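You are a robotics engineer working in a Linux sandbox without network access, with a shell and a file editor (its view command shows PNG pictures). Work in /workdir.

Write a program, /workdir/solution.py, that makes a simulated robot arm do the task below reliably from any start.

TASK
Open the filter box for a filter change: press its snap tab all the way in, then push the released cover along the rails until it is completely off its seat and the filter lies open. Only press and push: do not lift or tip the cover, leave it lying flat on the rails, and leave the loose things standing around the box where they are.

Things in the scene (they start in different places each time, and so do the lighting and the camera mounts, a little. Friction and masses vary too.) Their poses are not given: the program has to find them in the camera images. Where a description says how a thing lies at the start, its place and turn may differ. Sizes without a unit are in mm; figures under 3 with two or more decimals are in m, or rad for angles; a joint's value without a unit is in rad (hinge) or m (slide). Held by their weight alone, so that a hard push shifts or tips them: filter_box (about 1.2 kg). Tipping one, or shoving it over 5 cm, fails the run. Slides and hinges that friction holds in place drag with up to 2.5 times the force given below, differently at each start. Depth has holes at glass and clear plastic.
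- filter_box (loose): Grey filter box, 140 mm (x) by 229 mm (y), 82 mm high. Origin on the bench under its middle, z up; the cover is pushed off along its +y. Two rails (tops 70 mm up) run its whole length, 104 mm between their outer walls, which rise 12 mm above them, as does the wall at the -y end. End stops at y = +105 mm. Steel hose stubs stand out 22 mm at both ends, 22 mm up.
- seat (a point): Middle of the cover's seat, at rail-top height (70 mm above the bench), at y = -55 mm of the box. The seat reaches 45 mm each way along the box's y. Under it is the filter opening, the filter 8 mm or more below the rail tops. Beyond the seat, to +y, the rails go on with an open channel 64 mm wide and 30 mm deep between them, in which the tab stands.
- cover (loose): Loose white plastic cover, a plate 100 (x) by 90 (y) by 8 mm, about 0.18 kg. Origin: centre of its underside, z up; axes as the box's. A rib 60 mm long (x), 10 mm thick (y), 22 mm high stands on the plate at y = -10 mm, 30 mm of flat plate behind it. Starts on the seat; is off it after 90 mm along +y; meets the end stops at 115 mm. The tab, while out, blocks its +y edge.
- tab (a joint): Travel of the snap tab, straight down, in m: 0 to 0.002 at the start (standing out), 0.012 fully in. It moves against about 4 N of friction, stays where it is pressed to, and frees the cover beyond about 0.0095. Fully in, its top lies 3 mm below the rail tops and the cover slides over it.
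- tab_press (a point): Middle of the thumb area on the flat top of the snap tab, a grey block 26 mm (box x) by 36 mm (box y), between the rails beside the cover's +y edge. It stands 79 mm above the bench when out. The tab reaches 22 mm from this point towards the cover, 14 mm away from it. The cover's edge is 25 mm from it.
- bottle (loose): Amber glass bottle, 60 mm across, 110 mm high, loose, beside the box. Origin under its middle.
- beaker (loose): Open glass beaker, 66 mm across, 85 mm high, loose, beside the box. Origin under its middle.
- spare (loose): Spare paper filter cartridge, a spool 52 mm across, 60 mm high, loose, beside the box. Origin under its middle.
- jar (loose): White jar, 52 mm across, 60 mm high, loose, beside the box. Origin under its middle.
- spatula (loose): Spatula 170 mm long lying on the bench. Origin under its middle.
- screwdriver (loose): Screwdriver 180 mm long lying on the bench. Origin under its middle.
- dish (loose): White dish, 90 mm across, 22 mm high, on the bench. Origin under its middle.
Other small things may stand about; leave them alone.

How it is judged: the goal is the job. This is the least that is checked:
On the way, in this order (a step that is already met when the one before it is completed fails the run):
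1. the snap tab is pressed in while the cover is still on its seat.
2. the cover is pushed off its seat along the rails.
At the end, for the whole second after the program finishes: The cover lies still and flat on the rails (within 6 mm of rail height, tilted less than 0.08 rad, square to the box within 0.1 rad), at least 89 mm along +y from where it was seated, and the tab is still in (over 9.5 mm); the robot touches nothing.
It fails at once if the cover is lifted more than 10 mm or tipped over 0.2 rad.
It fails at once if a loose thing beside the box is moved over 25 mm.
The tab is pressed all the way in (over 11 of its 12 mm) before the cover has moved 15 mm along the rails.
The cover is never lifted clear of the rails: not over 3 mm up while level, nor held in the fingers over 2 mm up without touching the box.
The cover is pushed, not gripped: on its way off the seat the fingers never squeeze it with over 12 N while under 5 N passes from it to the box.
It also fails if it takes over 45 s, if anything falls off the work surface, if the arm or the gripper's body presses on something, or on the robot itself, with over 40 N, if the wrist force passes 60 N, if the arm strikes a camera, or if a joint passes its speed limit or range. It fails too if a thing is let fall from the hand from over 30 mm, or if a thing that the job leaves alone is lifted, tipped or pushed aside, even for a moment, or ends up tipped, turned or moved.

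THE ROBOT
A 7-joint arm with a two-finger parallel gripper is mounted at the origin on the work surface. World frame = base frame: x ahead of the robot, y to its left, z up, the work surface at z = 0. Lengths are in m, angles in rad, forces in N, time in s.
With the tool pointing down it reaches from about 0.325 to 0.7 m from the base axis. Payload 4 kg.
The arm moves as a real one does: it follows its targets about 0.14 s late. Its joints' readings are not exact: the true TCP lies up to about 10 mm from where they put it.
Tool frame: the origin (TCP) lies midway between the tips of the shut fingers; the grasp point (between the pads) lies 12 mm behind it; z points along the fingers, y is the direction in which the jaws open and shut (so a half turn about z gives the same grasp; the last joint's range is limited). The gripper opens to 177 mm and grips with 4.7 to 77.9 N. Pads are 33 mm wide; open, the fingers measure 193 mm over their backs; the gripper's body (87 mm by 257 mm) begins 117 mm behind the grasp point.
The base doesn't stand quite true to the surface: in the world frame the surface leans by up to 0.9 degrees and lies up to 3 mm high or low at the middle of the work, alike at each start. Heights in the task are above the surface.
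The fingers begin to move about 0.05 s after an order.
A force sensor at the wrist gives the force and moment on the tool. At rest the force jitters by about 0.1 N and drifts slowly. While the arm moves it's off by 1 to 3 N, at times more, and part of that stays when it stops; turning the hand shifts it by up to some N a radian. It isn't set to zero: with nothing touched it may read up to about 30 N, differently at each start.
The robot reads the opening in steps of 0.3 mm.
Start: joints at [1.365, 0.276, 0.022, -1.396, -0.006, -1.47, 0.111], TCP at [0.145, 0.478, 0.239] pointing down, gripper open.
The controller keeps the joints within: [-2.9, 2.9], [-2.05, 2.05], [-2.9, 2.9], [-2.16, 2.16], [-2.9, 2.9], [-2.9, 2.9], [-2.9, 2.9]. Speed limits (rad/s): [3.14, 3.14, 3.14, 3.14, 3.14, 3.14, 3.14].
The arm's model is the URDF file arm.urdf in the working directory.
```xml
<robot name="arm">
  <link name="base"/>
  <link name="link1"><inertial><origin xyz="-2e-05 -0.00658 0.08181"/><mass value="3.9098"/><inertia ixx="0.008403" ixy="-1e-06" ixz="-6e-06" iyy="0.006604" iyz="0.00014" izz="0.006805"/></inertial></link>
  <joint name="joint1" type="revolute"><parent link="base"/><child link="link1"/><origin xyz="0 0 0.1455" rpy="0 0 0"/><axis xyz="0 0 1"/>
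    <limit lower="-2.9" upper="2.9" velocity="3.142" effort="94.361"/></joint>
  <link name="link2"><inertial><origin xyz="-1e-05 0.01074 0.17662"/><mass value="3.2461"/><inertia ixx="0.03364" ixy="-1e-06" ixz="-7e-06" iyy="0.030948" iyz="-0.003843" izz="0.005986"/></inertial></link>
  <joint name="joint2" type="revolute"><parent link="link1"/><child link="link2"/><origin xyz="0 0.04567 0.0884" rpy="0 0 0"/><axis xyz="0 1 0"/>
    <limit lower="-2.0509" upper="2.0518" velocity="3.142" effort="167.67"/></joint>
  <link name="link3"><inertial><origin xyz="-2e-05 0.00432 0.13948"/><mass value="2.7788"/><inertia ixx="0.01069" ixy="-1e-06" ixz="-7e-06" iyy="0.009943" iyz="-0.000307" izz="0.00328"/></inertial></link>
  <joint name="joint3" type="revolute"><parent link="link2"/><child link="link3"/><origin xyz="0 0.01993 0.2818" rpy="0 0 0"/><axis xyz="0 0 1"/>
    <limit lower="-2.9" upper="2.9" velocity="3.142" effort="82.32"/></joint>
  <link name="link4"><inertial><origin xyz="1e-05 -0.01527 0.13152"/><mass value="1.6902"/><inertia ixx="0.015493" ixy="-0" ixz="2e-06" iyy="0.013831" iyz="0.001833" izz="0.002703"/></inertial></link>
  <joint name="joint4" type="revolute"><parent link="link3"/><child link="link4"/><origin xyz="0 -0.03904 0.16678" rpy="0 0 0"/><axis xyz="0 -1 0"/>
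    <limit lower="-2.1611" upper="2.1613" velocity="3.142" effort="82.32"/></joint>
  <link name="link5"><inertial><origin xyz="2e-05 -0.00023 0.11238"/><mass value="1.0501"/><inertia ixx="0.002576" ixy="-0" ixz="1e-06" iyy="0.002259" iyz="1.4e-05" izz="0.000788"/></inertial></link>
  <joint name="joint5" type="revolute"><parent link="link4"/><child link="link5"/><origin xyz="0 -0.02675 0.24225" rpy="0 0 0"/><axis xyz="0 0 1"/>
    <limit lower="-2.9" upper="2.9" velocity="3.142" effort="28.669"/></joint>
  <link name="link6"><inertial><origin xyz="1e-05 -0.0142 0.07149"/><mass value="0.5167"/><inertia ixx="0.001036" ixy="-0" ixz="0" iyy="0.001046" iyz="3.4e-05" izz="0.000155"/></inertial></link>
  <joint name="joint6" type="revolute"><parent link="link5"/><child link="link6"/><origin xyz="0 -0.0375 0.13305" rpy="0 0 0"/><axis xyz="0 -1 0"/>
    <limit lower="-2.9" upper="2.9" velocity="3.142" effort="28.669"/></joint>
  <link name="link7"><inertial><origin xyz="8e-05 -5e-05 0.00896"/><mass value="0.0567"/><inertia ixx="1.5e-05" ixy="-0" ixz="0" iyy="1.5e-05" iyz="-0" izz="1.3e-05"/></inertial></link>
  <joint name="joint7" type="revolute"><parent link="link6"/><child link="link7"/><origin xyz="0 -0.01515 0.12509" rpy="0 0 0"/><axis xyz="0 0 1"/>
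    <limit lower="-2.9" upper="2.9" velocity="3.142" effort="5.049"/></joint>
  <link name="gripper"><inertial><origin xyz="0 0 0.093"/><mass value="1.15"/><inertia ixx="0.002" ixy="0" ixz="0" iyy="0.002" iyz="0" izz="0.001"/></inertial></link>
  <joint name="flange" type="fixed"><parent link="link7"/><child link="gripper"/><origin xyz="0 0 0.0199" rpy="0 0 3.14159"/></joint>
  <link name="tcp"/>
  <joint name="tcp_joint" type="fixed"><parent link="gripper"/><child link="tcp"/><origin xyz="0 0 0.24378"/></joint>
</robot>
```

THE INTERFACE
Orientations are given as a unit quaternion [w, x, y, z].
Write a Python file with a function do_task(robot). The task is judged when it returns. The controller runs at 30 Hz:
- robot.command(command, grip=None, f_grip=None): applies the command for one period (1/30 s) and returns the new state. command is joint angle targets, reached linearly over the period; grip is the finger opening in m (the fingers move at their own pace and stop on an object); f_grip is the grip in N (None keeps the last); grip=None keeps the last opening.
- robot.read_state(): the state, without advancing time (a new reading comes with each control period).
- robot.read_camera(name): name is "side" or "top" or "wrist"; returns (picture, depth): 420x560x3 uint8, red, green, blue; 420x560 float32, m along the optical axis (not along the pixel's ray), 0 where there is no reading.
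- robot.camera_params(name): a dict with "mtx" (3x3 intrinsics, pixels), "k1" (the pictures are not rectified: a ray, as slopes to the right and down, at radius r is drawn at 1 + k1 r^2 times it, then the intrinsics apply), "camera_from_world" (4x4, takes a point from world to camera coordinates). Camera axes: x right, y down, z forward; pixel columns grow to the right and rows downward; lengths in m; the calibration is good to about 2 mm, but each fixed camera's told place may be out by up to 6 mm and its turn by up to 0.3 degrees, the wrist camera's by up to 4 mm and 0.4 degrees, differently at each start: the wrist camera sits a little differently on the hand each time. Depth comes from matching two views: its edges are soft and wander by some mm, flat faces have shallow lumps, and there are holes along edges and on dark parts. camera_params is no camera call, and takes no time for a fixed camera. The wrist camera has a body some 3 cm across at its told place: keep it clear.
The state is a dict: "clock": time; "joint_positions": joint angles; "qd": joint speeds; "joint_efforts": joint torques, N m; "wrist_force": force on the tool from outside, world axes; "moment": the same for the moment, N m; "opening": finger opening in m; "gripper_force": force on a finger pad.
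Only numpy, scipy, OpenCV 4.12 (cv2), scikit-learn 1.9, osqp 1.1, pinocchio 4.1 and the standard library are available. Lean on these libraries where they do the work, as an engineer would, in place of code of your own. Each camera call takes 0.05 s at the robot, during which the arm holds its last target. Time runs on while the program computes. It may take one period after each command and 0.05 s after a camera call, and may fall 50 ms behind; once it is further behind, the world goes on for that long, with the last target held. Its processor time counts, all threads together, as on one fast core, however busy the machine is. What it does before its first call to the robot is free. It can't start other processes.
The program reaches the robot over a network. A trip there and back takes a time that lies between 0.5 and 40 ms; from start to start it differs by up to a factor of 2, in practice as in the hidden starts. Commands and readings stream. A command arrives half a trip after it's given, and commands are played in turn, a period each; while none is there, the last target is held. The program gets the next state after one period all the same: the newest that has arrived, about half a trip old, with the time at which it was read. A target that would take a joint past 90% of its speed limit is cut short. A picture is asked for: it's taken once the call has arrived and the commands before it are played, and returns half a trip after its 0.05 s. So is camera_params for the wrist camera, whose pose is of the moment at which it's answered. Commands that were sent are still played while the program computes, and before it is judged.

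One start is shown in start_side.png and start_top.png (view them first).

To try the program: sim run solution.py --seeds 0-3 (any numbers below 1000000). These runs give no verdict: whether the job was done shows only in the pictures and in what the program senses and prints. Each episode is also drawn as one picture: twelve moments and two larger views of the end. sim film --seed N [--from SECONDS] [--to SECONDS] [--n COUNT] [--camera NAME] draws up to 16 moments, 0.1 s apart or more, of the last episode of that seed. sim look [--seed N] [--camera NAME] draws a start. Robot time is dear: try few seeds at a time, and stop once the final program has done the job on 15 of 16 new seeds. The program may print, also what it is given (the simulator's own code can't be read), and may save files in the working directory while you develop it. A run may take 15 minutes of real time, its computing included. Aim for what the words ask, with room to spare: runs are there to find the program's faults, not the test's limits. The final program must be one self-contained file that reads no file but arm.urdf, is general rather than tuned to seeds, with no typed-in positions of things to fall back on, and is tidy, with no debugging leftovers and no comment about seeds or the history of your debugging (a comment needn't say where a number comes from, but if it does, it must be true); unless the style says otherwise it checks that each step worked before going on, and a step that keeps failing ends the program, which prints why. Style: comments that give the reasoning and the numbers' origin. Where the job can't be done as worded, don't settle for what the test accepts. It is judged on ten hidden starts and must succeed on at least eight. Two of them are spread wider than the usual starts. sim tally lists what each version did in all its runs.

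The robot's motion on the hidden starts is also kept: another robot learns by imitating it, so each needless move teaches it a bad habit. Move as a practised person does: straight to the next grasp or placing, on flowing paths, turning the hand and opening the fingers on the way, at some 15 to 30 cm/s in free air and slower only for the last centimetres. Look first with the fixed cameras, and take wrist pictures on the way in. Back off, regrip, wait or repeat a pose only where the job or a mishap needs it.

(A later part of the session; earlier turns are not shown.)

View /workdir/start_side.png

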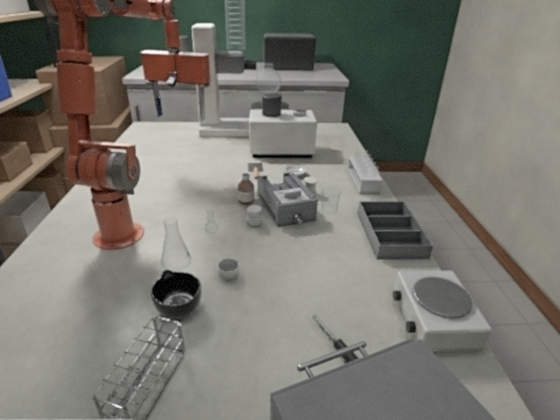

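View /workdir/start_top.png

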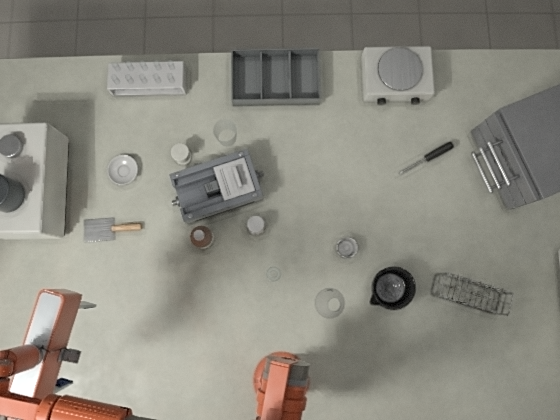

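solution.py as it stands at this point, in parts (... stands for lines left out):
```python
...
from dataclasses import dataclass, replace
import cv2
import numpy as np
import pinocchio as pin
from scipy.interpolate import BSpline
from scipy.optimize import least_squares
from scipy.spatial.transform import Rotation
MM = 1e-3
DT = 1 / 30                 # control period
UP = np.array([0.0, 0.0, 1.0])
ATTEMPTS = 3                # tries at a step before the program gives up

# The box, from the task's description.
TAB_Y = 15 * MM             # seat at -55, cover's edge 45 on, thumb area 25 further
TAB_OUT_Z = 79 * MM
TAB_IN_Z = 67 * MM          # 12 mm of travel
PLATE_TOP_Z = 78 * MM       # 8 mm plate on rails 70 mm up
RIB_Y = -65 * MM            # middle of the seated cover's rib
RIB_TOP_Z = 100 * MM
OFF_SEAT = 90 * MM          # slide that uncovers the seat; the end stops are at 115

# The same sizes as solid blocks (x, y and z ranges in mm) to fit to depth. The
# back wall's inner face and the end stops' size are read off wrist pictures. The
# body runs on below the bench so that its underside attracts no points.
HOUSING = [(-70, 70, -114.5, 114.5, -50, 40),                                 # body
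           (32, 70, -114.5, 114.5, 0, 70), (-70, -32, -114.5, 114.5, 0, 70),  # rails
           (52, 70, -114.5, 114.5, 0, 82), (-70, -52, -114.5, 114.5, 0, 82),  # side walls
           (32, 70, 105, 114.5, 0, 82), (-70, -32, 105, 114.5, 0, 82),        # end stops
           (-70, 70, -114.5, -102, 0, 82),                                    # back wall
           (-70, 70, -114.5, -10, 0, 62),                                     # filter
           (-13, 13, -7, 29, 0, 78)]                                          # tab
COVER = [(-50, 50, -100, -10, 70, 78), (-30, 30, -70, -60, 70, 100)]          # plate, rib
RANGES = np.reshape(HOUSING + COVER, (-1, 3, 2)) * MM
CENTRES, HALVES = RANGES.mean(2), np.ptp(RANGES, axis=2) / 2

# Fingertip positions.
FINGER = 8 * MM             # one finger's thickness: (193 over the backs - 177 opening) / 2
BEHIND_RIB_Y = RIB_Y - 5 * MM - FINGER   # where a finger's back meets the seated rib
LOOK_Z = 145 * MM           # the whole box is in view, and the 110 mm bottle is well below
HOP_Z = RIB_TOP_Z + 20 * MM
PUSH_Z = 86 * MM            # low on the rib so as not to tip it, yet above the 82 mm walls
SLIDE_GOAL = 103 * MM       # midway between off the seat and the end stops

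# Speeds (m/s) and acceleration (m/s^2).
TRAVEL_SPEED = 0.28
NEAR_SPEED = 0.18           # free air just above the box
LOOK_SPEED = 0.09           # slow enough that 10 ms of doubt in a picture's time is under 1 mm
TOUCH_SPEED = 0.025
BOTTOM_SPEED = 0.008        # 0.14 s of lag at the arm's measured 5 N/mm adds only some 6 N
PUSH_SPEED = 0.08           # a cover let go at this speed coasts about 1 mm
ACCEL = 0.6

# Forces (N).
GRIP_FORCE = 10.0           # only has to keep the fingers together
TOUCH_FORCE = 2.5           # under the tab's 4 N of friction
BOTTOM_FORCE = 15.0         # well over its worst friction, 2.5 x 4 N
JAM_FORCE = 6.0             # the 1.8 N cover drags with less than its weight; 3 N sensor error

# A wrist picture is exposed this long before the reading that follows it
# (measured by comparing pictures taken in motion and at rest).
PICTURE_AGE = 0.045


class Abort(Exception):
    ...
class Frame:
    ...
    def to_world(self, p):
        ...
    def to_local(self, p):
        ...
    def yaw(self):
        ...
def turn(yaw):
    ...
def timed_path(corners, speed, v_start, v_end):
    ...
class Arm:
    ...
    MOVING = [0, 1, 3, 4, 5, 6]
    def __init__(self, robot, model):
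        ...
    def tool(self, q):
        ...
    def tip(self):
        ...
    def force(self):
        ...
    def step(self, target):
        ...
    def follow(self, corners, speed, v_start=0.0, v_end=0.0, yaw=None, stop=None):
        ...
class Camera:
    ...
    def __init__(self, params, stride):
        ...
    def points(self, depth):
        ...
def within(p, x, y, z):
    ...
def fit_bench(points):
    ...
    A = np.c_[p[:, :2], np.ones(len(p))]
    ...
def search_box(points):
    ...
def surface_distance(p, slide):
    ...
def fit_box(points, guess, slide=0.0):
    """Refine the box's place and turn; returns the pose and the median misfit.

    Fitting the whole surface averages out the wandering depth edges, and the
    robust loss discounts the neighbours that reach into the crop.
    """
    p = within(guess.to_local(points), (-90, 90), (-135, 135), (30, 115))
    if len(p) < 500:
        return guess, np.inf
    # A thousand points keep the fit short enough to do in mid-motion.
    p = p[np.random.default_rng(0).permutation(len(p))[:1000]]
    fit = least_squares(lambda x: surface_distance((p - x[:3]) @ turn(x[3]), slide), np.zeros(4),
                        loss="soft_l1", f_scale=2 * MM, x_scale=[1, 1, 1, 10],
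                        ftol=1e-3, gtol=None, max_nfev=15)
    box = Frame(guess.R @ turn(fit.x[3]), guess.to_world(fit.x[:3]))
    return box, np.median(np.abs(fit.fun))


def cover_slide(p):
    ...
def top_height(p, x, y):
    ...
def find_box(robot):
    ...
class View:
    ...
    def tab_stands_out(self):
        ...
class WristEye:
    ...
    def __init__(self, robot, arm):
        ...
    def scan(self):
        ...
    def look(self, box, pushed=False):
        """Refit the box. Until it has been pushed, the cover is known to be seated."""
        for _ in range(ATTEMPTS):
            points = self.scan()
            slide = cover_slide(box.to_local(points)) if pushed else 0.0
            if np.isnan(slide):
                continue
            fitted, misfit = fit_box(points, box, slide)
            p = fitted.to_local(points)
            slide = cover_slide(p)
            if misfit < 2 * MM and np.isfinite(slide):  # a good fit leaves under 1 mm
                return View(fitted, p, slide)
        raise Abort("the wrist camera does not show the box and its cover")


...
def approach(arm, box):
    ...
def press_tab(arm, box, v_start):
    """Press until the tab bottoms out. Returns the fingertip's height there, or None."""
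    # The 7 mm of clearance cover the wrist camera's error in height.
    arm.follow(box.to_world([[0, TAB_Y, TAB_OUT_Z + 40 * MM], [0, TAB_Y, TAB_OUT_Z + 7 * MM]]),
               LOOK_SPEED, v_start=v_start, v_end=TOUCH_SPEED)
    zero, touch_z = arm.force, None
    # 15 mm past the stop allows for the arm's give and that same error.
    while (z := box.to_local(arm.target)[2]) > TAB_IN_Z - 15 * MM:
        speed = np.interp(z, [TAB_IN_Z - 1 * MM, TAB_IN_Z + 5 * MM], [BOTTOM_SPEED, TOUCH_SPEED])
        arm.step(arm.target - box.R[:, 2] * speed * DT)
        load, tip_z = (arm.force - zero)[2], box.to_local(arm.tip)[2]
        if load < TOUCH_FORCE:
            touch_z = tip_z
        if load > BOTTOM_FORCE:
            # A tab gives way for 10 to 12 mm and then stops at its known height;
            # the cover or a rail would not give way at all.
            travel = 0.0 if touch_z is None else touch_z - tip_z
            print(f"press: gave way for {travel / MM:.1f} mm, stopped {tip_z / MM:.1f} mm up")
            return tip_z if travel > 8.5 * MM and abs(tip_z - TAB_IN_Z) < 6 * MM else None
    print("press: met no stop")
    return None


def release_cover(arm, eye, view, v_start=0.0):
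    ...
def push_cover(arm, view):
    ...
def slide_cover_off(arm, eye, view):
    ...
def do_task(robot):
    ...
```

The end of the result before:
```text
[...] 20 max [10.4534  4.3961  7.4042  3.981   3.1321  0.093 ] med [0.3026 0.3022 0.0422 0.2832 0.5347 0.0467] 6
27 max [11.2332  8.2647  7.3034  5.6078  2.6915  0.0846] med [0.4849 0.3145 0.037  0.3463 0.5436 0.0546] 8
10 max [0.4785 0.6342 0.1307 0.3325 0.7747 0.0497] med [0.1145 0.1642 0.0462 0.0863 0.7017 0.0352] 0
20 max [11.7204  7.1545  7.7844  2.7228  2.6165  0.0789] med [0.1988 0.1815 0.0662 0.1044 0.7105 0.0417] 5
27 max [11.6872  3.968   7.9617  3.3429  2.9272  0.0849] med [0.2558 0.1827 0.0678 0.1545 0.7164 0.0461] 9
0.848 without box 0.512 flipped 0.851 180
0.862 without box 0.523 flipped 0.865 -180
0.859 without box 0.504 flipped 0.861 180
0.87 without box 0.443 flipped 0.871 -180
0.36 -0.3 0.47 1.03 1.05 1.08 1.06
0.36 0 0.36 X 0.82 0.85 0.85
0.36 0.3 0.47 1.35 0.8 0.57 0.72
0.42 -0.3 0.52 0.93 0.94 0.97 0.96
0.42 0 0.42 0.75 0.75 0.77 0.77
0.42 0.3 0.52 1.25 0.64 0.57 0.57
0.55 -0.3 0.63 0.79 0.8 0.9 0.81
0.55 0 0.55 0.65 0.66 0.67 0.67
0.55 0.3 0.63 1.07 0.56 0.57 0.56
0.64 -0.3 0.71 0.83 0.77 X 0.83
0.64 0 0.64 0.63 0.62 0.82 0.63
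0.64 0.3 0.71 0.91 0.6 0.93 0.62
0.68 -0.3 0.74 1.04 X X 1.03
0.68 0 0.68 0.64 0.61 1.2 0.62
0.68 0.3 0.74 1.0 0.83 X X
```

```bash
cd /workdir; python - <<'E'
s=open('solution.py').read()
s=s.replace('''    fit = least_squares(lambda x: surface_distance((p - x[:3]) @ turn(x[3]), slide), np.zeros(4),
''','''    # The box's levels lie only 4 to 12 mm apart, so start on the right one: the
    # wall tops hold about a quarter of the points and only the thin rib is higher.
    start = [0, 0, np.percentile(p[:, 2], 87) - WALL_TOP_Z, 0]
    fit = least_squares(lambda x: surface_distance((p - x[:3]) @ turn(x[3]), slide), start,
''')
s=s.replace("RIB_Y = -65","WALL_TOP_Z = 82 * MM\nRIB_Y = -65",1)
s=s.replace("if misfit < 2 * MM and np.isfinite(slide):  # a good","if misfit < 1.5 * MM and np.isfinite(slide):    # a good")
s=s.replace("PUSH_Z = 86 * MM            # low on the rib so as not to tip it, yet above the 82 mm walls","PUSH_Z = WALL_TOP_Z + 4 * MM    # low on the rib so as not to tip it, yet clear of the walls")
open('solution.py','w').write(s)
E
sed -i '/^# top search/,$d' /tmp/c.py; OMP_NUM_THREADS=1 python /tmp/c.py
```

```text
10 max [0.6512 0.6917 0.1201 0.582  0.5852 0.0589] med [0.2004 0.224  0.041  0.1906 0.5309 0.0337] 0
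20 max [1.5046 0.7163 0.0989 0.8696 0.617  0.0605] med [0.2698 0.2437 0.0331 0.2656 0.5308 0.0404] 0
27 max [2.1425 0.811  0.1077 1.1278 0.6755 0.0865] med [0.4568 0.2566 0.0361 0.3119 0.539  0.0489] 0
10 max [0.4997 0.6186 0.1317 0.3101 0.7746 0.0533] med [0.131  0.1497 0.0472 0.0897 0.7022 0.032 ] 0
20 max [0.7503 0.8783 0.2966 0.5688 0.7616 0.0624] med [0.1945 0.1613 0.0672 0.1024 0.7077 0.0361] 0
27 max [3.6701 1.3028 0.3008 2.6905 0.933  0.0666] med [0.2746 0.157  0.0678 0.1587 0.7028 0.0407] 1
```

```bash
cd /workdir; cat > dev/fault.py <<'E'

_press,_push,_n=press_tab,push_cover,[0,0]
def press_tab(arm,box,v):
    _n[0]+=1
    return _press(arm,Frame(box.R,box.to_world([0.028,0.045,0])) if _n[0]==1 else box,v)
def push_cover(arm,view):
    global SLIDE_GOAL
    _n[1]+=1;SLIDE_GOAL=0.06 if _n[1]==1 else 0.103
    _push(arm,view)
E
cat solution.py dev/fault.py dev/rec.py dev/wrap.py > dev/runf.py; sim run dev/runf.py --seeds 6
```

```text
seed 6: ran (14.9 s, 0.14 s of it while the program computed)
  peaks (forces smoothed over 0.04 s; joint_speed as a share of its limit): {'wrist_N': 21.09, 'joint_speed': 0.22}
  printed:
    look: shift [ 0.5 -3.1 -0.3] dyaw 0.07 slide 2.1 cpu 0.067 box [0.449 0.047 0.004] -8
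    press: gave way for 0.3 mm, stopped 67.9 mm up
    look: shift [-0.6  0.4 -0.1] dyaw 0.14 slide 1.5 cpu 0.037 box [0.449 0.048 0.004] -7
    press: gave way for 10.7 mm, stopped 64.7 mm up
    look: shift [-0.9  0.6  2. ] dyaw 0.26 slide 59.1 cpu 0.03 box [0.448 0.048 0.004] -7
    push: the cover is 59.1 mm from its seat
    look: shift [ 0.2 -0.3  0.6] dyaw -0.29 slide 103.4 cpu 0.029 box [0.448 0.048 0.004] -7
    push: the cover is 103.4 mm from its seat
    done: the filter lies open
    data/r_1799220075806373751.pkl
seed 6 drawn, picture: /workdir/pics/film_9_6.png
1 run
```

```bash
cd /workdir; python - <<'E'
s=open('solution.py').read()
s=s.replace("LOOK_Z = 145 * MM           #","LOOK_Z = 145 * MM               #").replace("SLIDE_GOAL = 103 * MM       #","SLIDE_GOAL = 103 * MM           #").replace("FINGER = 8 * MM             #","FINGER = 8 * MM                 #")
s=s.replace("HOP_Z = RIB_TOP_Z + 20 * MM\n","HOP_Z = RIB_TOP_Z + 20 * MM     # rounding the corners and the arm's lag use up some 5 mm\n")
s=s.replace("JAM_FORCE = 6.0             # the 1.8 N cover drags with less than its weight; 3 N sensor error","JAM_FORCE = 6.0             # over the cover's drag (it weighs 1.8 N) plus 3 N of sensor error")
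s=s.replace("    # 15 mm past the stop allows for the arm's give and that same error.\n","    # Slow down towards the stop. Aiming up to 15 mm past it allows for the arm's\n    # give and for that same error.\n")
open('solution.py','w').write(s)
E
sed -n '1,75p;255,420p' solution.py; awk 'length>100' solution.py
```

```bash
cd /workdir; sim run solution.py --seeds 100-107
```

```text
"""Open the filter box: press the snap tab in, then push the cover off its seat.

The top camera finds the box, and a wrist picture taken on the way in places it
relative to the fingers. The shut fingers then serve as one thumb: they press
the tab to its stop, hop over the cover's rib and push the rib from behind.
Nothing is gripped. The press is checked by touch and the push by sight.

Positions on the box are in its own frame: origin on the bench under its middle,
z up, y the way the cover slides.
"""
from dataclasses import dataclass, replace

import cv2
import numpy as np
import pinocchio as pin
from scipy.interpolate import BSpline
from scipy.optimize import least_squares
from scipy.spatial.transform import Rotation

MM = 1e-3
DT = 1 / 30                 # control period
UP = np.array([0.0, 0.0, 1.0])
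ATTEMPTS = 3                # tries at a step before the program gives up

# The box, from the task's description.
TAB_Y = 15 * MM             # seat at -55, cover's edge 45 on, thumb area 25 further
TAB_OUT_Z = 79 * MM
TAB_IN_Z = 67 * MM          # 12 mm of travel
PLATE_TOP_Z = 78 * MM       # 8 mm plate on rails 70 mm up
WALL_TOP_Z = 82 * MM
RIB_Y = -65 * MM            # middle of the seated cover's rib
RIB_TOP_Z = 100 * MM
OFF_SEAT = 90 * MM          # slide that uncovers the seat; the end stops are at 115

# The same sizes as solid blocks (x, y and z ranges in mm) to fit to depth. The
# back wall's inner face and the end stops' size are read off wrist pictures. The
# body runs on below the bench so that its underside attracts no points.
HOUSING = [(-70, 70, -114.5, 114.5, -50, 40),                                 # body
           (32, 70, -114.5, 114.5, 0, 70), (-70, -32, -114.5, 114.5, 0, 70),  # rails
           (52, 70, -114.5, 114.5, 0, 82), (-70, -52, -114.5, 114.5, 0, 82),  # side walls
           (32, 70, 105, 114.5, 0, 82), (-70, -32, 105, 114.5, 0, 82),        # end stops
           (-70, 70, -114.5, -102, 0, 82),                                    # back wall
           (-70, 70, -114.5, -10, 0, 62),                                     # filter
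           (-13, 13, -7, 29, 0, 78)]                                          # tab
COVER = [(-50, 50, -100, -10, 70, 78), (-30, 30, -70, -60, 70, 100)]          # plate, rib
RANGES = np.reshape(HOUSING + COVER, (-1, 3, 2)) * MM
CENTRES, HALVES = RANGES.mean(2), np.ptp(RANGES, axis=2) / 2

# Fingertip positions.
FINGER = 8 * MM                 # one finger's thickness: (193 over the backs - 177 opening) / 2
BEHIND_RIB_Y = RIB_Y - 5 * MM - FINGER   # where a finger's back meets the seated rib
LOOK_Z = 145 * MM               # the whole box is in view, and the 110 mm bottle is well below
HOP_Z = RIB_TOP_Z + 20 * MM     # rounding the corners and the arm's lag use up some 5 mm
PUSH_Z = WALL_TOP_Z + 4 * MM    # low on the rib so as not to tip it, yet clear of the walls
SLIDE_GOAL = 103 * MM           # midway between off the seat and the end stops

# Speeds (m/s) and acceleration (m/s^2).
TRAVEL_SPEED = 0.28
NEAR_SPEED = 0.18           # free air just above the box
LOOK_SPEED = 0.09           # slow enough that 10 ms of doubt in a picture's time is under 1 mm
TOUCH_SPEED = 0.025
BOTTOM_SPEED = 0.008        # 0.14 s of lag at the arm's measured 5 N/mm adds only some 6 N
PUSH_SPEED = 0.08           # a cover let go at this speed coasts about 1 mm
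ACCEL = 0.6

# Forces (N).
GRIP_FORCE = 10.0           # only has to keep the fingers together
TOUCH_FORCE = 2.5           # under the tab's 4 N of friction
BOTTOM_FORCE = 15.0         # well over its worst friction, 2.5 x 4 N
JAM_FORCE = 6.0             # over the cover's drag (it weighs 1.8 N) plus 3 N of sensor error

# A wrist picture is exposed this long before the reading that follows it
# (measured by comparing pictures taken in motion and at rest).
PICTURE_AGE = 0.045

    """Refine the box's place and turn; returns the pose and the median misfit.

    Fitting the whole surface averages out the wandering depth edges, and the
    robust loss discounts the neighbours that reach into the crop.
    """
    p = within(guess.to_local(points), (-90, 90), (-135, 135), (30, 115))
    if len(p) < 500:
        return guess, np.inf
    # A thousand points keep the fit short enough to do in mid-motion.
    p = p[np.random.default_rng(0).permutation(len(p))[:1000]]
    # The box's levels lie only 4 to 12 mm apart, so start on the right one: the
    # wall tops hold about a quarter of the points and only the thin rib is higher.
    start = [0, 0, np.percentile(p[:, 2], 87) - WALL_TOP_Z, 0]
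    fit = least_squares(lambda x: surface_distance((p - x[:3]) @ turn(x[3]), slide), start,
                        loss="soft_l1", f_scale=2 * MM, x_scale=[1, 1, 1, 10],
                        ftol=1e-3, gtol=None, max_nfev=15)
    box = Frame(guess.R @ turn(fit.x[3]), guess.to_world(fit.x[:3]))
    return box, np.median(np.abs(fit.fun))


def cover_slide(p):
    """How far the cover is from its seat, by its rib: nothing else on the box is as high."""
    rib = within(p, (-30, 30), (-100, 80), (93, 112))
    return np.median(rib[:, 1]) - RIB_Y if len(rib) > 10 else np.nan


def top_height(p, x, y):
    """Height of the box's top over a patch (mm ranges); NaN if it is hidden."""
    patch = within(p, x, y, (50, 112))
    return np.median(patch[:, 2]) if len(patch) > 5 else np.nan


def find_box(robot):
    """The box as the top camera sees it: good to a centimetre or two at the fingers."""
    camera = Camera(robot.camera_params("top"), stride=1)
    for _ in range(ATTEMPTS):
        points = camera.points(robot.read_camera("top")[1])
        guess, score = search_box(points)
        if score > 0.65:    # the box scores about 0.85
            return fit_box(points, guess)[0]
    raise Abort("the top camera does not show the filter box")


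@dataclass
class View:
    box: Frame
    points: np.ndarray      # in the box's frame
    slide: float

    def tab_stands_out(self):
        """Only meaningful while the cover has not slid over the tab."""
        z = top_height(self.points, (-9, 9), (-2, 24))
        return not z < TAB_IN_Z + 1.5 * MM      # a hidden tab (NaN) counts as out


class WristEye:
    """Places the box relative to the fingers, which cancels the arm's own error."""

    def __init__(self, robot, arm):
        self.robot, self.arm = robot, arm
        # The arm is still at rest, so the told pose gives the mount on the hand.
        self.camera = Camera(robot.camera_params("wrist"), stride=3)
        tool, told = arm.tool(arm.q), self.camera.mount
        self.camera.mount = Frame(tool.R.T @ told.R, tool.to_local(told.origin))

    def scan(self):
        """World points of what lies beyond the fingertips. The arm may be moving."""
        before = self.robot.read_state()
        p = self.camera.points(self.robot.read_camera("wrist")[1])
        after = self.robot.read_state()
        late = min(1.0, PICTURE_AGE / max(after["clock"] - before["clock"], PICTURE_AGE))
        q = late * np.array(before["joint_positions"]) + (1 - late) * np.array(after["joint_positions"])
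        # The shut fingers are truly centred on the tool's y = 0. Where they seem
        # to be instead is the mount's error along the push, the way that matters.
        fingers = within(p, (5, 25), (-20, 20), (-60, -5))
        if len(fingers) > 30:
            p[:, 1] -= np.percentile(fingers[:, 1], [10, 90]).mean()
        return self.arm.tool(q).to_world(p[p[:, 2] > 10 * MM])

    def look(self, box, pushed=False):
        """Refit the box. Until it has been pushed, the cover is known to be seated."""
        for _ in range(ATTEMPTS):
            points = self.scan()
            slide = cover_slide(box.to_local(points)) if pushed else 0.0
            if np.isnan(slide):
                continue
            fitted, misfit = fit_box(points, box, slide)
            p = fitted.to_local(points)
            slide = cover_slide(p)
            if misfit < 1.5 * MM and np.isfinite(slide):    # a good fit leaves under 1 mm
                return View(fitted, p, slide)
        raise Abort("the wrist camera does not show the box and its cover")


# ---------------------------------------------------------------- the job

def approach(arm, box):
    """Swoop to the look point above the tab, turning the hand and shutting the fingers."""
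    # The jaws' axis goes along the rails: the fingertips are then narrow (16 mm)
    # beside the cover's edge, and a finger's flat back faces the rib. Of the two
    # such turns take the one nearer the arm's bearing, which spares the last joint.
    bearing = np.arctan2(box.origin[1], box.origin[0])
    yaw = bearing + (box.yaw - bearing + np.pi / 2) % np.pi - np.pi / 2
    above = box.to_world([0, TAB_Y, LOOK_Z])
    back = (arm.target - above) * [1, 1, 0]
    back /= np.linalg.norm(back)
    # Arrive on a slope aimed at the tab, so that the descent carries straight on.
    look_point = above + 25 * MM * back
    arm.follow([look_point + 65 * MM * (back + UP), look_point], TRAVEL_SPEED,
               v_end=LOOK_SPEED, yaw=yaw)
    for _ in range(round(2.0 / DT)):
        if arm.state["opening"] < 3 * MM:
            return
        arm.step(arm.target)
    raise Abort("the fingers do not shut")


def press_tab(arm, box, v_start):
    """Press until the tab bottoms out. Returns the fingertip's height there, or None."""
    # The 7 mm of clearance cover the wrist camera's error in height.
    arm.follow(box.to_world([[0, TAB_Y, TAB_OUT_Z + 40 * MM], [0, TAB_Y, TAB_OUT_Z + 7 * MM]]),
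               LOOK_SPEED, v_start=v_start, v_end=TOUCH_SPEED)
    zero, touch_z = arm.force, None
    # Slow down towards the stop. Aiming up to 15 mm past it allows for the arm's
    # give and for that same error.
    while (z := box.to_local(arm.target)[2]) > TAB_IN_Z - 15 * MM:
        speed = np.interp(z, [TAB_IN_Z - 1 * MM, TAB_IN_Z + 5 * MM], [BOTTOM_SPEED, TOUCH_SPEED])
        arm.step(arm.target - box.R[:, 2] * speed * DT)
        load, tip_z = (arm.force - zero)[2], box.to_local(arm.tip)[2]
        if load < TOUCH_FORCE:
            touch_z = tip_z
        if load > BOTTOM_FORCE:
            # A tab gives way for 10 to 12 mm and then stops at its known height;
            # the cover or a rail would not give way at all.
            travel = 0.0 if touch_z is None else touch_z - tip_z
            print(f"press: gave way for {travel / MM:.1f} mm, stopped {tip_z / MM:.1f} mm up")
            return tip_z if travel > 8.5 * MM and abs(tip_z - TAB_IN_Z) < 6 * MM else None
    print("press: met no stop")
    return None


def release_cover(arm, eye, view, v_start=0.0):
    """Get the tab fully in. Returns the view to push by."""
    for attempt in range(ATTEMPTS):
        box = view.box
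        stop_z = press_tab(arm, box, 0.0 if attempt else v_start)
        if stop_z is not None:
            # The stop's known height is a better datum than the camera's.
            return replace(view, box=Frame(box.R, box.to_world((stop_z - TAB_IN_Z) * UP)))
        # The feel was wrong: rise and see whether the tab is in nonetheless.
        arm.follow([box.to_world([0, TAB_Y, LOOK_Z])], NEAR_SPEED)
        view = eye.look(box)
        if not view.tab_stands_out():
            return view
    raise Abort("the snap tab does not go all the way in")


def push_cover(arm, view):
    """Loop over the rib, push it along the rails, and back away up to look height."""
    box = view.box
    y = box.to_local(arm.target)[1]
    contact_y = BEHIND_RIB_Y + view.slide
    # The fingers come down 20 mm behind the rib and level out 6 mm short of it.
    loop = [[0, contact_y - 20 * MM, HOP_Z], [0, contact_y - 20 * MM, PUSH_Z],
            [0, contact_y - 6 * MM, PUSH_Z]]
    if box.to_local(arm.target)[2] < HOP_Z:
        q = late * np.array(before["joint_positions"]) + (1 - late) * np.array(after["joint_positions"])
```

```text
seed 100: ran (9.29 s, 0.11 s of it while the program computed)
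  peaks (forces smoothed over 0.04 s; joint_speed as a share of its limit): {'wrist_N': 18.84, 'joint_speed': 0.2}
  printed:
    press: gave way for 12.2 mm, stopped 66.6 mm up
    push: the cover is 100.7 mm from its seat
    done: the filter lies open
seed 101: ran (10.47 s, 0.12 s of it while the program computed)
  peaks (forces smoothed over 0.04 s; joint_speed as a share of its limit): {'wrist_N': 18.45, 'joint_speed': 0.21}
  printed:
    press: gave way for 11.1 mm, stopped 64.9 mm up
    push: the cover is 101.0 mm from its seat
    done: the filter lies open
seed 102: ran (9.27 s, 0.09 s of it while the program computed)
  peaks (forces smoothed over 0.04 s; joint_speed as a share of its limit): {'wrist_N': 18.07, 'joint_speed': 0.21}
  printed:
    press: gave way for 12.5 mm, stopped 69.7 mm up
    push: the cover is 102.4 mm from its seat
    done: the filter lies open
seed 103: ran (10.1 s, 0.11 s of it while the program computed)
  peaks (forces smoothed over 0.04 s; joint_speed as a share of its limit): {'wrist_N': 19.31, 'joint_speed': 0.27}
  printed:
    press: gave way for 11.8 mm, stopped 65.9 mm up
    push: the cover is 101.4 mm from its seat
    done: the filter lies open
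seed 104: ran (9.4 s, 0.08 s of it while the program computed)
  peaks (forces smoothed over 0.04 s; joint_speed as a share of its limit): {'wrist_N': 18.35, 'joint_speed': 0.19}
  printed:
    press: gave way for 12.1 mm, stopped 65.9 mm up
    push: the cover is 101.5 mm from its seat
    done: the filter lies open
seed 105: ran (9.59 s, 0.07 s of it while the program computed)
  peaks (forces smoothed over 0.04 s; joint_speed as a share of its limit): {'wrist_N': 17.36, 'joint_speed': 0.18}
  printed:
    press: gave way for 12.5 mm, stopped 66.3 mm up
    push: the cover is 102.8 mm from its seat
    done: the filter lies open
seed 106: ran (10.02 s, 0.09 s of it while the program computed)
  peaks (forces smoothed over 0.04 s; joint_speed as a share of its limit): {'wrist_N': 17.79, 'joint_speed': 0.21}
  printed:
    press: gave way for 10.9 mm, stopped 66.6 mm up
    push: the cover is 102.6 mm from its seat
    done: the filter lies open
seed 107: ran (9.46 s, 0.05 s of it while the program computed)
  peaks (forces smoothed over 0.04 s; joint_speed as a share of its limit): {'wrist_N': 18.14, 'joint_speed': 0.21}
  printed:
    press: gave way for 12.7 mm, stopped 69.3 mm up
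    push: the cover is 102.3 mm from its seat
    done: the filter lies open
seed 100 drawn, picture: /workdir/pics/film_17_100.png
seed 101 drawn, picture: /workdir/pics/film_17_101.png
seed 102 drawn, picture: /workdir/pics/film_17_102.png
seed 103 drawn, picture: /workdir/pics/film_17_103.png
seed 104 drawn, picture: /workdir/pics/film_17_104.png
seed 105 drawn, picture: /workdir/pics/film_17_105.png
seed 106 drawn, picture: /workdir/pics/film_17_106.png
seed 107 drawn, picture: /workdir/pics/film_17_107.png
8 run
```

```bash
cd /workdir; sim run solution.py --seeds 108-115 | grep -v drawn; python - <<'E'
import cv2,glob,numpy as np
ims=[cv2.imread(glob.glob(f'pics/film_*_{s}.png')[0]) for s in range(100,116)]
w=[cv2.resize(i[675:,:600],(450,338),interpolation=cv2.INTER_AREA) for i in ims]
cv2.imwrite('/tmp/m.png',np.vstack([np.hstack(w[i:i+4]) for i in range(0,16,4)]))
# first and last side frames, for the neighbours
s=[cv2.resize(np.hstack([i[70:170,100:230],i[520:620,1000:1130]]),None,fx=1.8,fy=1.8,interpolation=cv2.INTER_CUBIC) for i in ims]
cv2.imwrite('/tmp/s.png',np.vstack([np.hstack(s[i:i+4]) for i in range(0,16,4)]))
E
sim film --seed 103 --from 4.5 --to 10 --n 16 --camera wrist; sim tally
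```

View /tmp/m.png

View /tmp/s.png

```text
seed 108: ran (9.24 s, 0.09 s of it while the program computed)
  peaks (forces smoothed over 0.04 s; joint_speed as a share of its limit): {'wrist_N': 19.06, 'joint_speed': 0.21}
  printed:
    press: gave way for 11.5 mm, stopped 68.8 mm up
    push: the cover is 101.9 mm from its seat
    done: the filter lies open
seed 109: ran (9.77 s, 0.09 s of it while the program computed)
  peaks (forces smoothed over 0.04 s; joint_speed as a share of its limit): {'wrist_N': 18.98, 'joint_speed': 0.2}
  printed:
    press: gave way for 11.8 mm, stopped 67.1 mm up
    push: the cover is 101.7 mm from its seat
    done: the filter lies open
seed 110: ran (9.93 s, 0.08 s of it while the program computed)
  peaks (forces smoothed over 0.04 s; joint_speed as a share of its limit): {'wrist_N': 17.32, 'joint_speed': 0.19}
  printed:
    press: gave way for 10.5 mm, stopped 64.9 mm up
    push: the cover is 101.8 mm from its seat
    done: the filter lies open
seed 111: ran (9.64 s, 0.09 s of it while the program computed)
  peaks (forces smoothed over 0.04 s; joint_speed as a share of its limit): {'wrist_N': 19.47, 'joint_speed': 0.22}
  printed:
    press: gave way for 11.2 mm, stopped 66.7 mm up
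    push: the cover is 101.0 mm from its seat
    done: the filter lies open
seed 112: ran (9.72 s, 0.08 s of it while the program computed)
  peaks (forces smoothed over 0.04 s; joint_speed as a share of its limit): {'wrist_N': 17.01, 'joint_speed': 0.19}
  printed:
    press: gave way for 12.1 mm, stopped 66.2 mm up
    push: the cover is 100.0 mm from its seat
    done: the filter lies open
seed 113: ran (9.71 s, 0.07 s of it while the program computed)
  peaks (forces smoothed over 0.04 s; joint_speed as a share of its limit): {'wrist_N': 18.69, 'joint_speed': 0.22}
  printed:
    press: gave way for 11.0 mm, stopped 65.8 mm up
    push: the cover is 99.3 mm from its seat
    done: the filter lies open
seed 114: ran (9.42 s, 0.09 s of it while the program computed)
  peaks (forces smoothed over 0.04 s; joint_speed as a share of its limit): {'wrist_N': 21.38, 'joint_speed': 0.24}
  printed:
    press: gave way for 10.3 mm, stopped 69.1 mm up
    push: the cover is 101.3 mm from its seat
    done: the filter lies open
seed 115: ran (9.39 s, 0.07 s of it while the program computed)
  peaks (forces smoothed over 0.04 s; joint_speed as a share of its limit): {'wrist_N': 22.49, 'joint_speed': 0.21}
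  printed:
    press: gave way for 11.4 mm, stopped 71.7 mm up
    push: the cover is 102.5 mm from its seat
    done: the filter lies open
8 run
picture: /workdir/pics/part_1_103.png
version 1, dev/grab.py: 4 runs, on seeds 0-3; peak wrist force 0 N, highest fall 0 mm, largest shift of a thing to be left alone 0 mm
version 2, dev/probe.py: 2 runs, on seeds 0-1; peak wrist force 23 N, highest fall 0 mm, largest shift of a thing to be left alone 0 mm
version 3, dev/run.py: 2 runs, on seeds 2-3; peak wrist force 18 N, highest fall 0 mm, largest shift of a thing to be left alone 0 mm
version 4, dev/runf.py: 1 runs, on seeds 6; peak wrist force 21 N, highest fall 0 mm, largest shift of a thing to be left alone 0 mm
version 5, solution.py as it stands: 16 runs, on seeds 100-115; peak wrist force 22 N, highest fall 0 mm, largest shift of a thing to be left alone 0 mm
```

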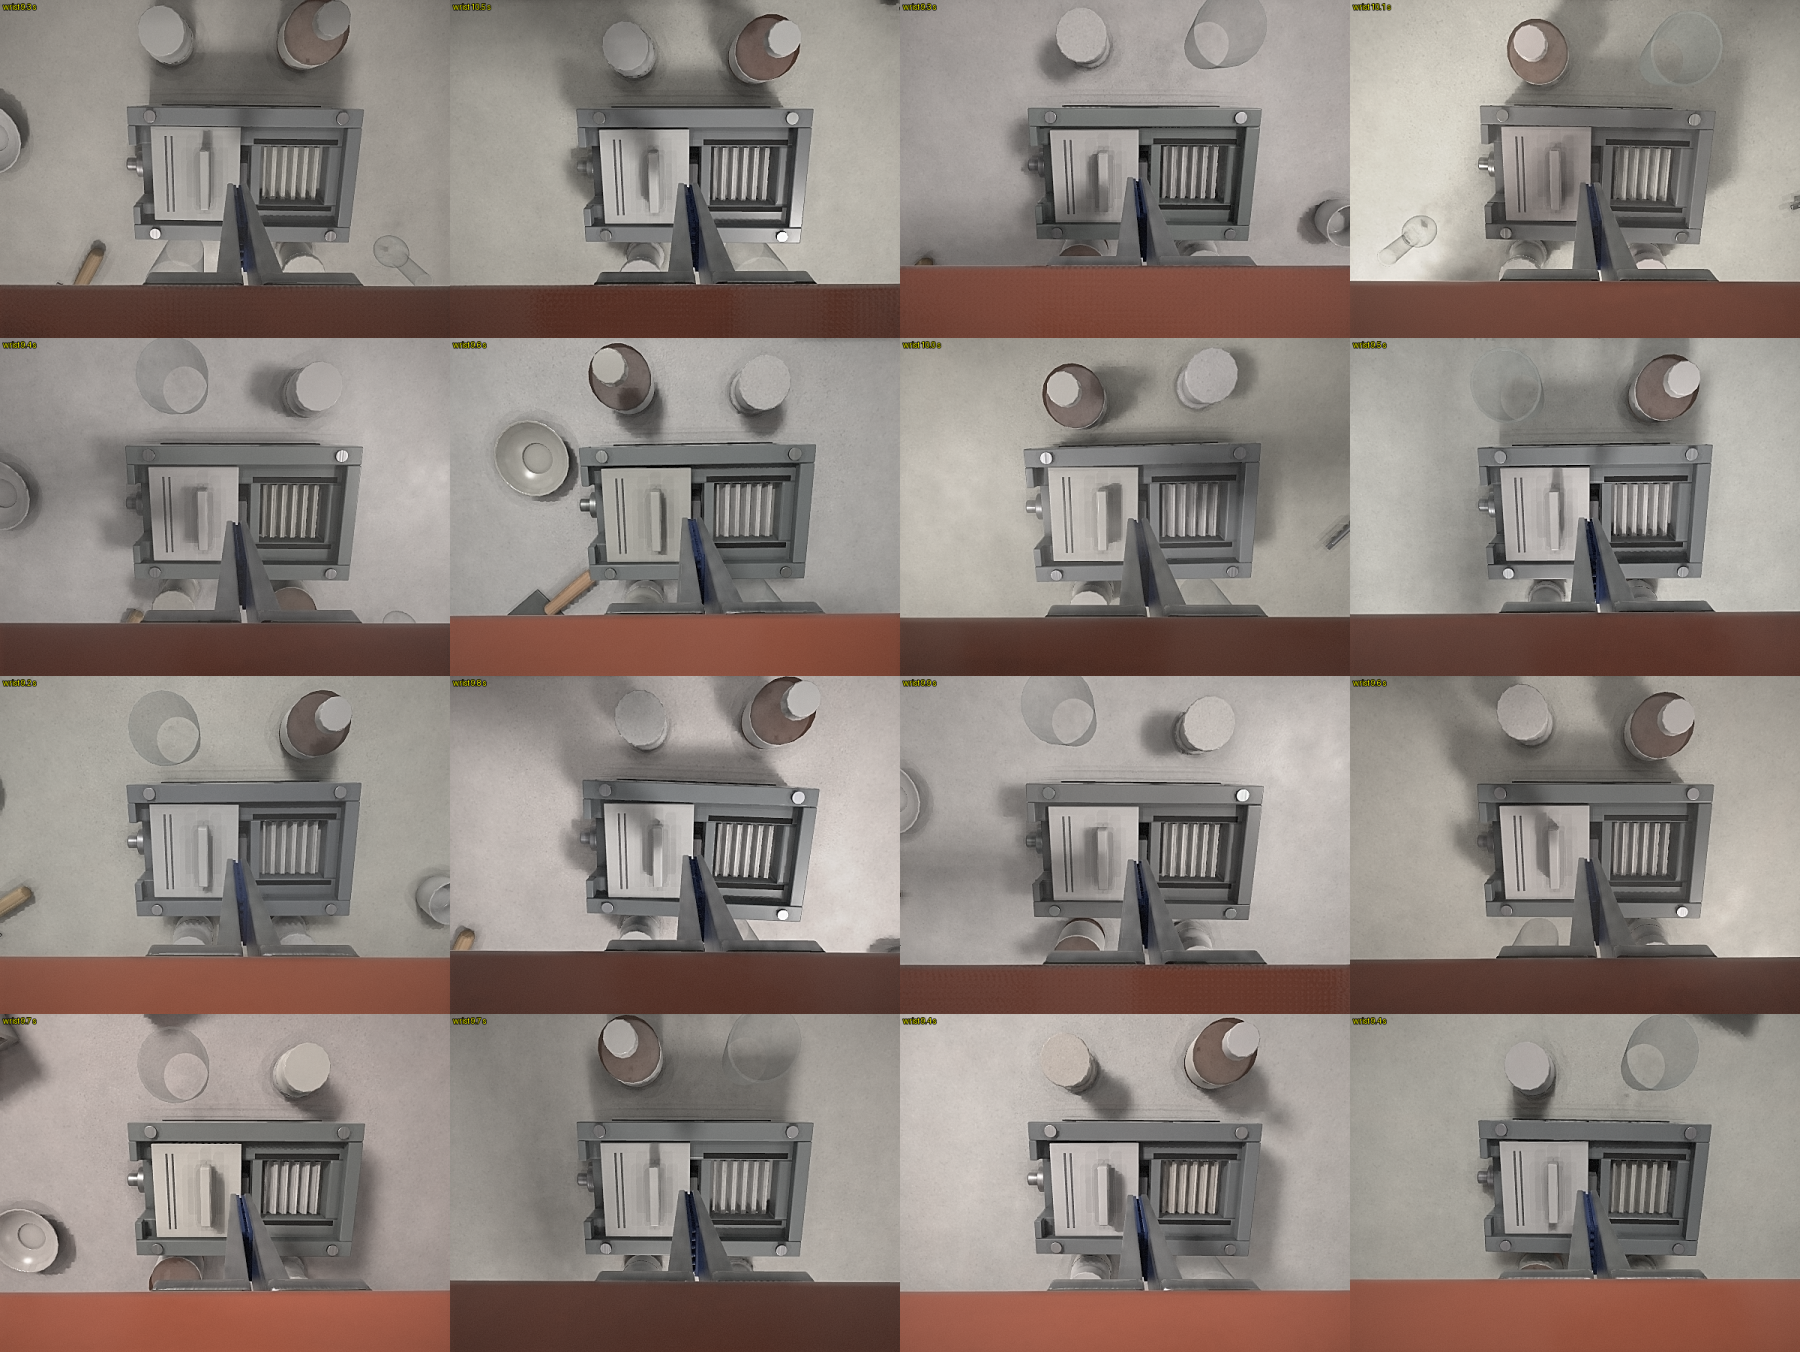

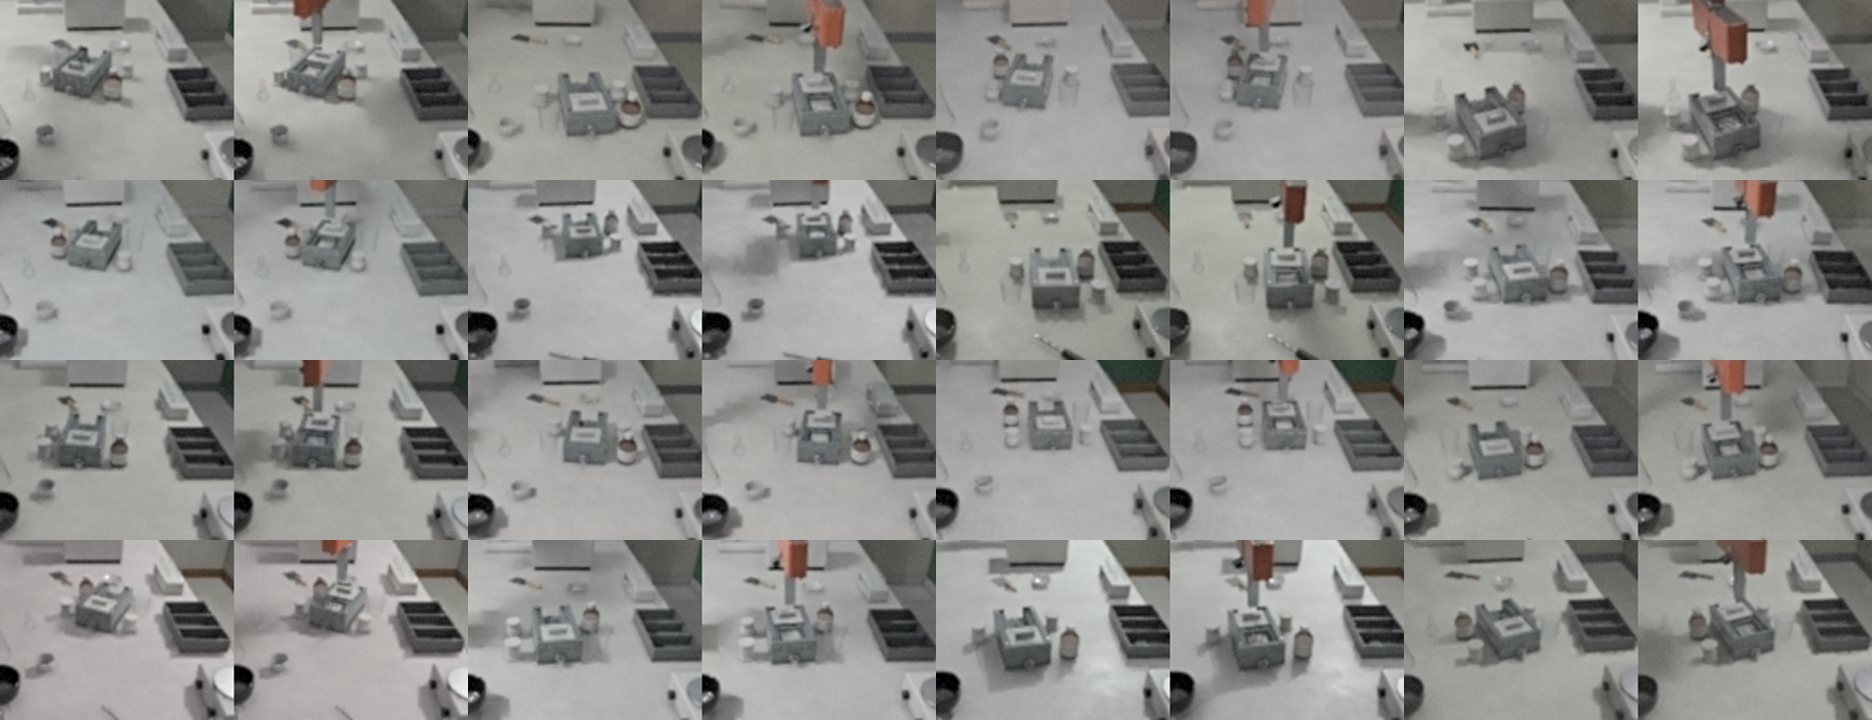

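View /workdir/pics/part_1_103.png

```bash
cd /workdir; rm -rf data dev __pycache__; ls; sim tally | tail -1
```

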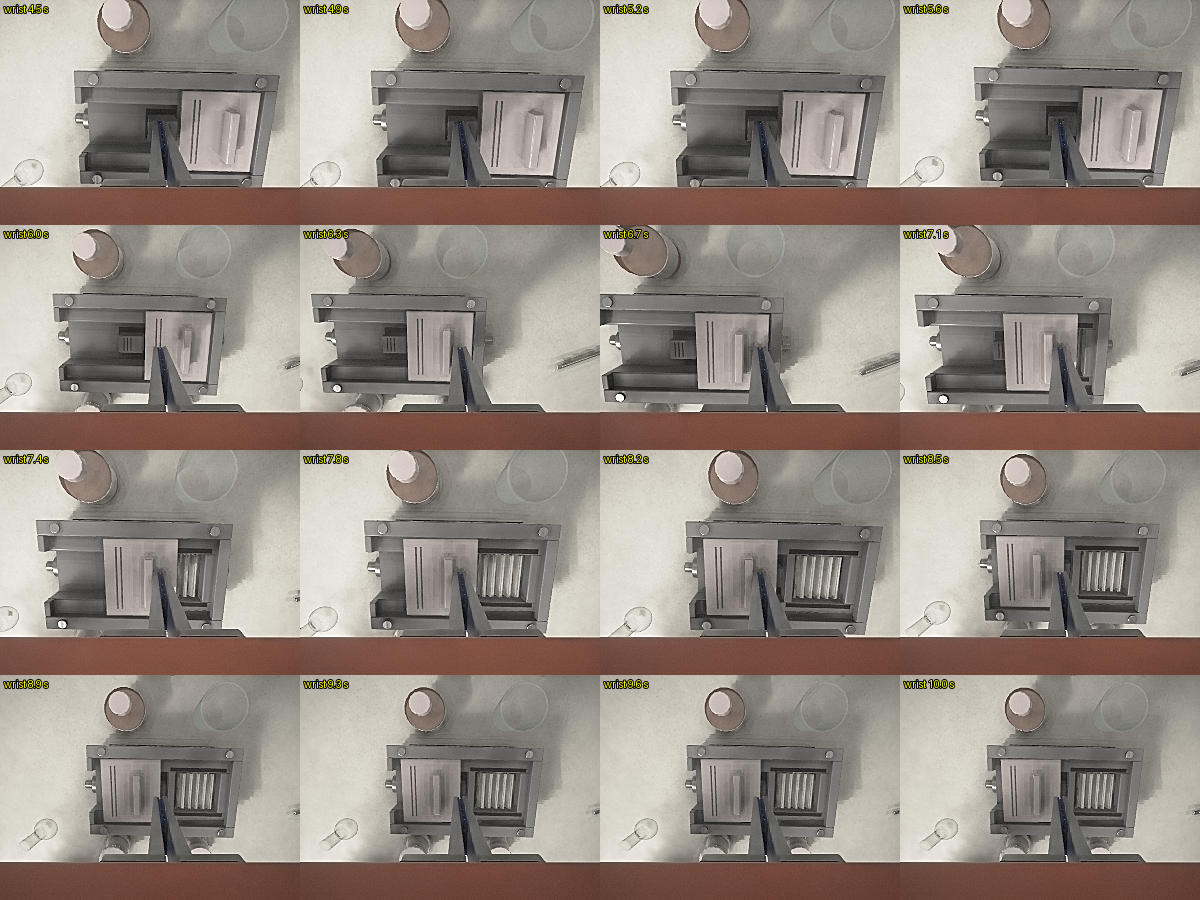

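```text
arm.urdf
pics
solution.py
start_side.png
start_top.png
version 5, solution.py as it stands: 16 runs, on seeds 100-115; peak wrist force 22 N, highest fall 0 mm, largest shift of a thing to be left alone 0 mm
```

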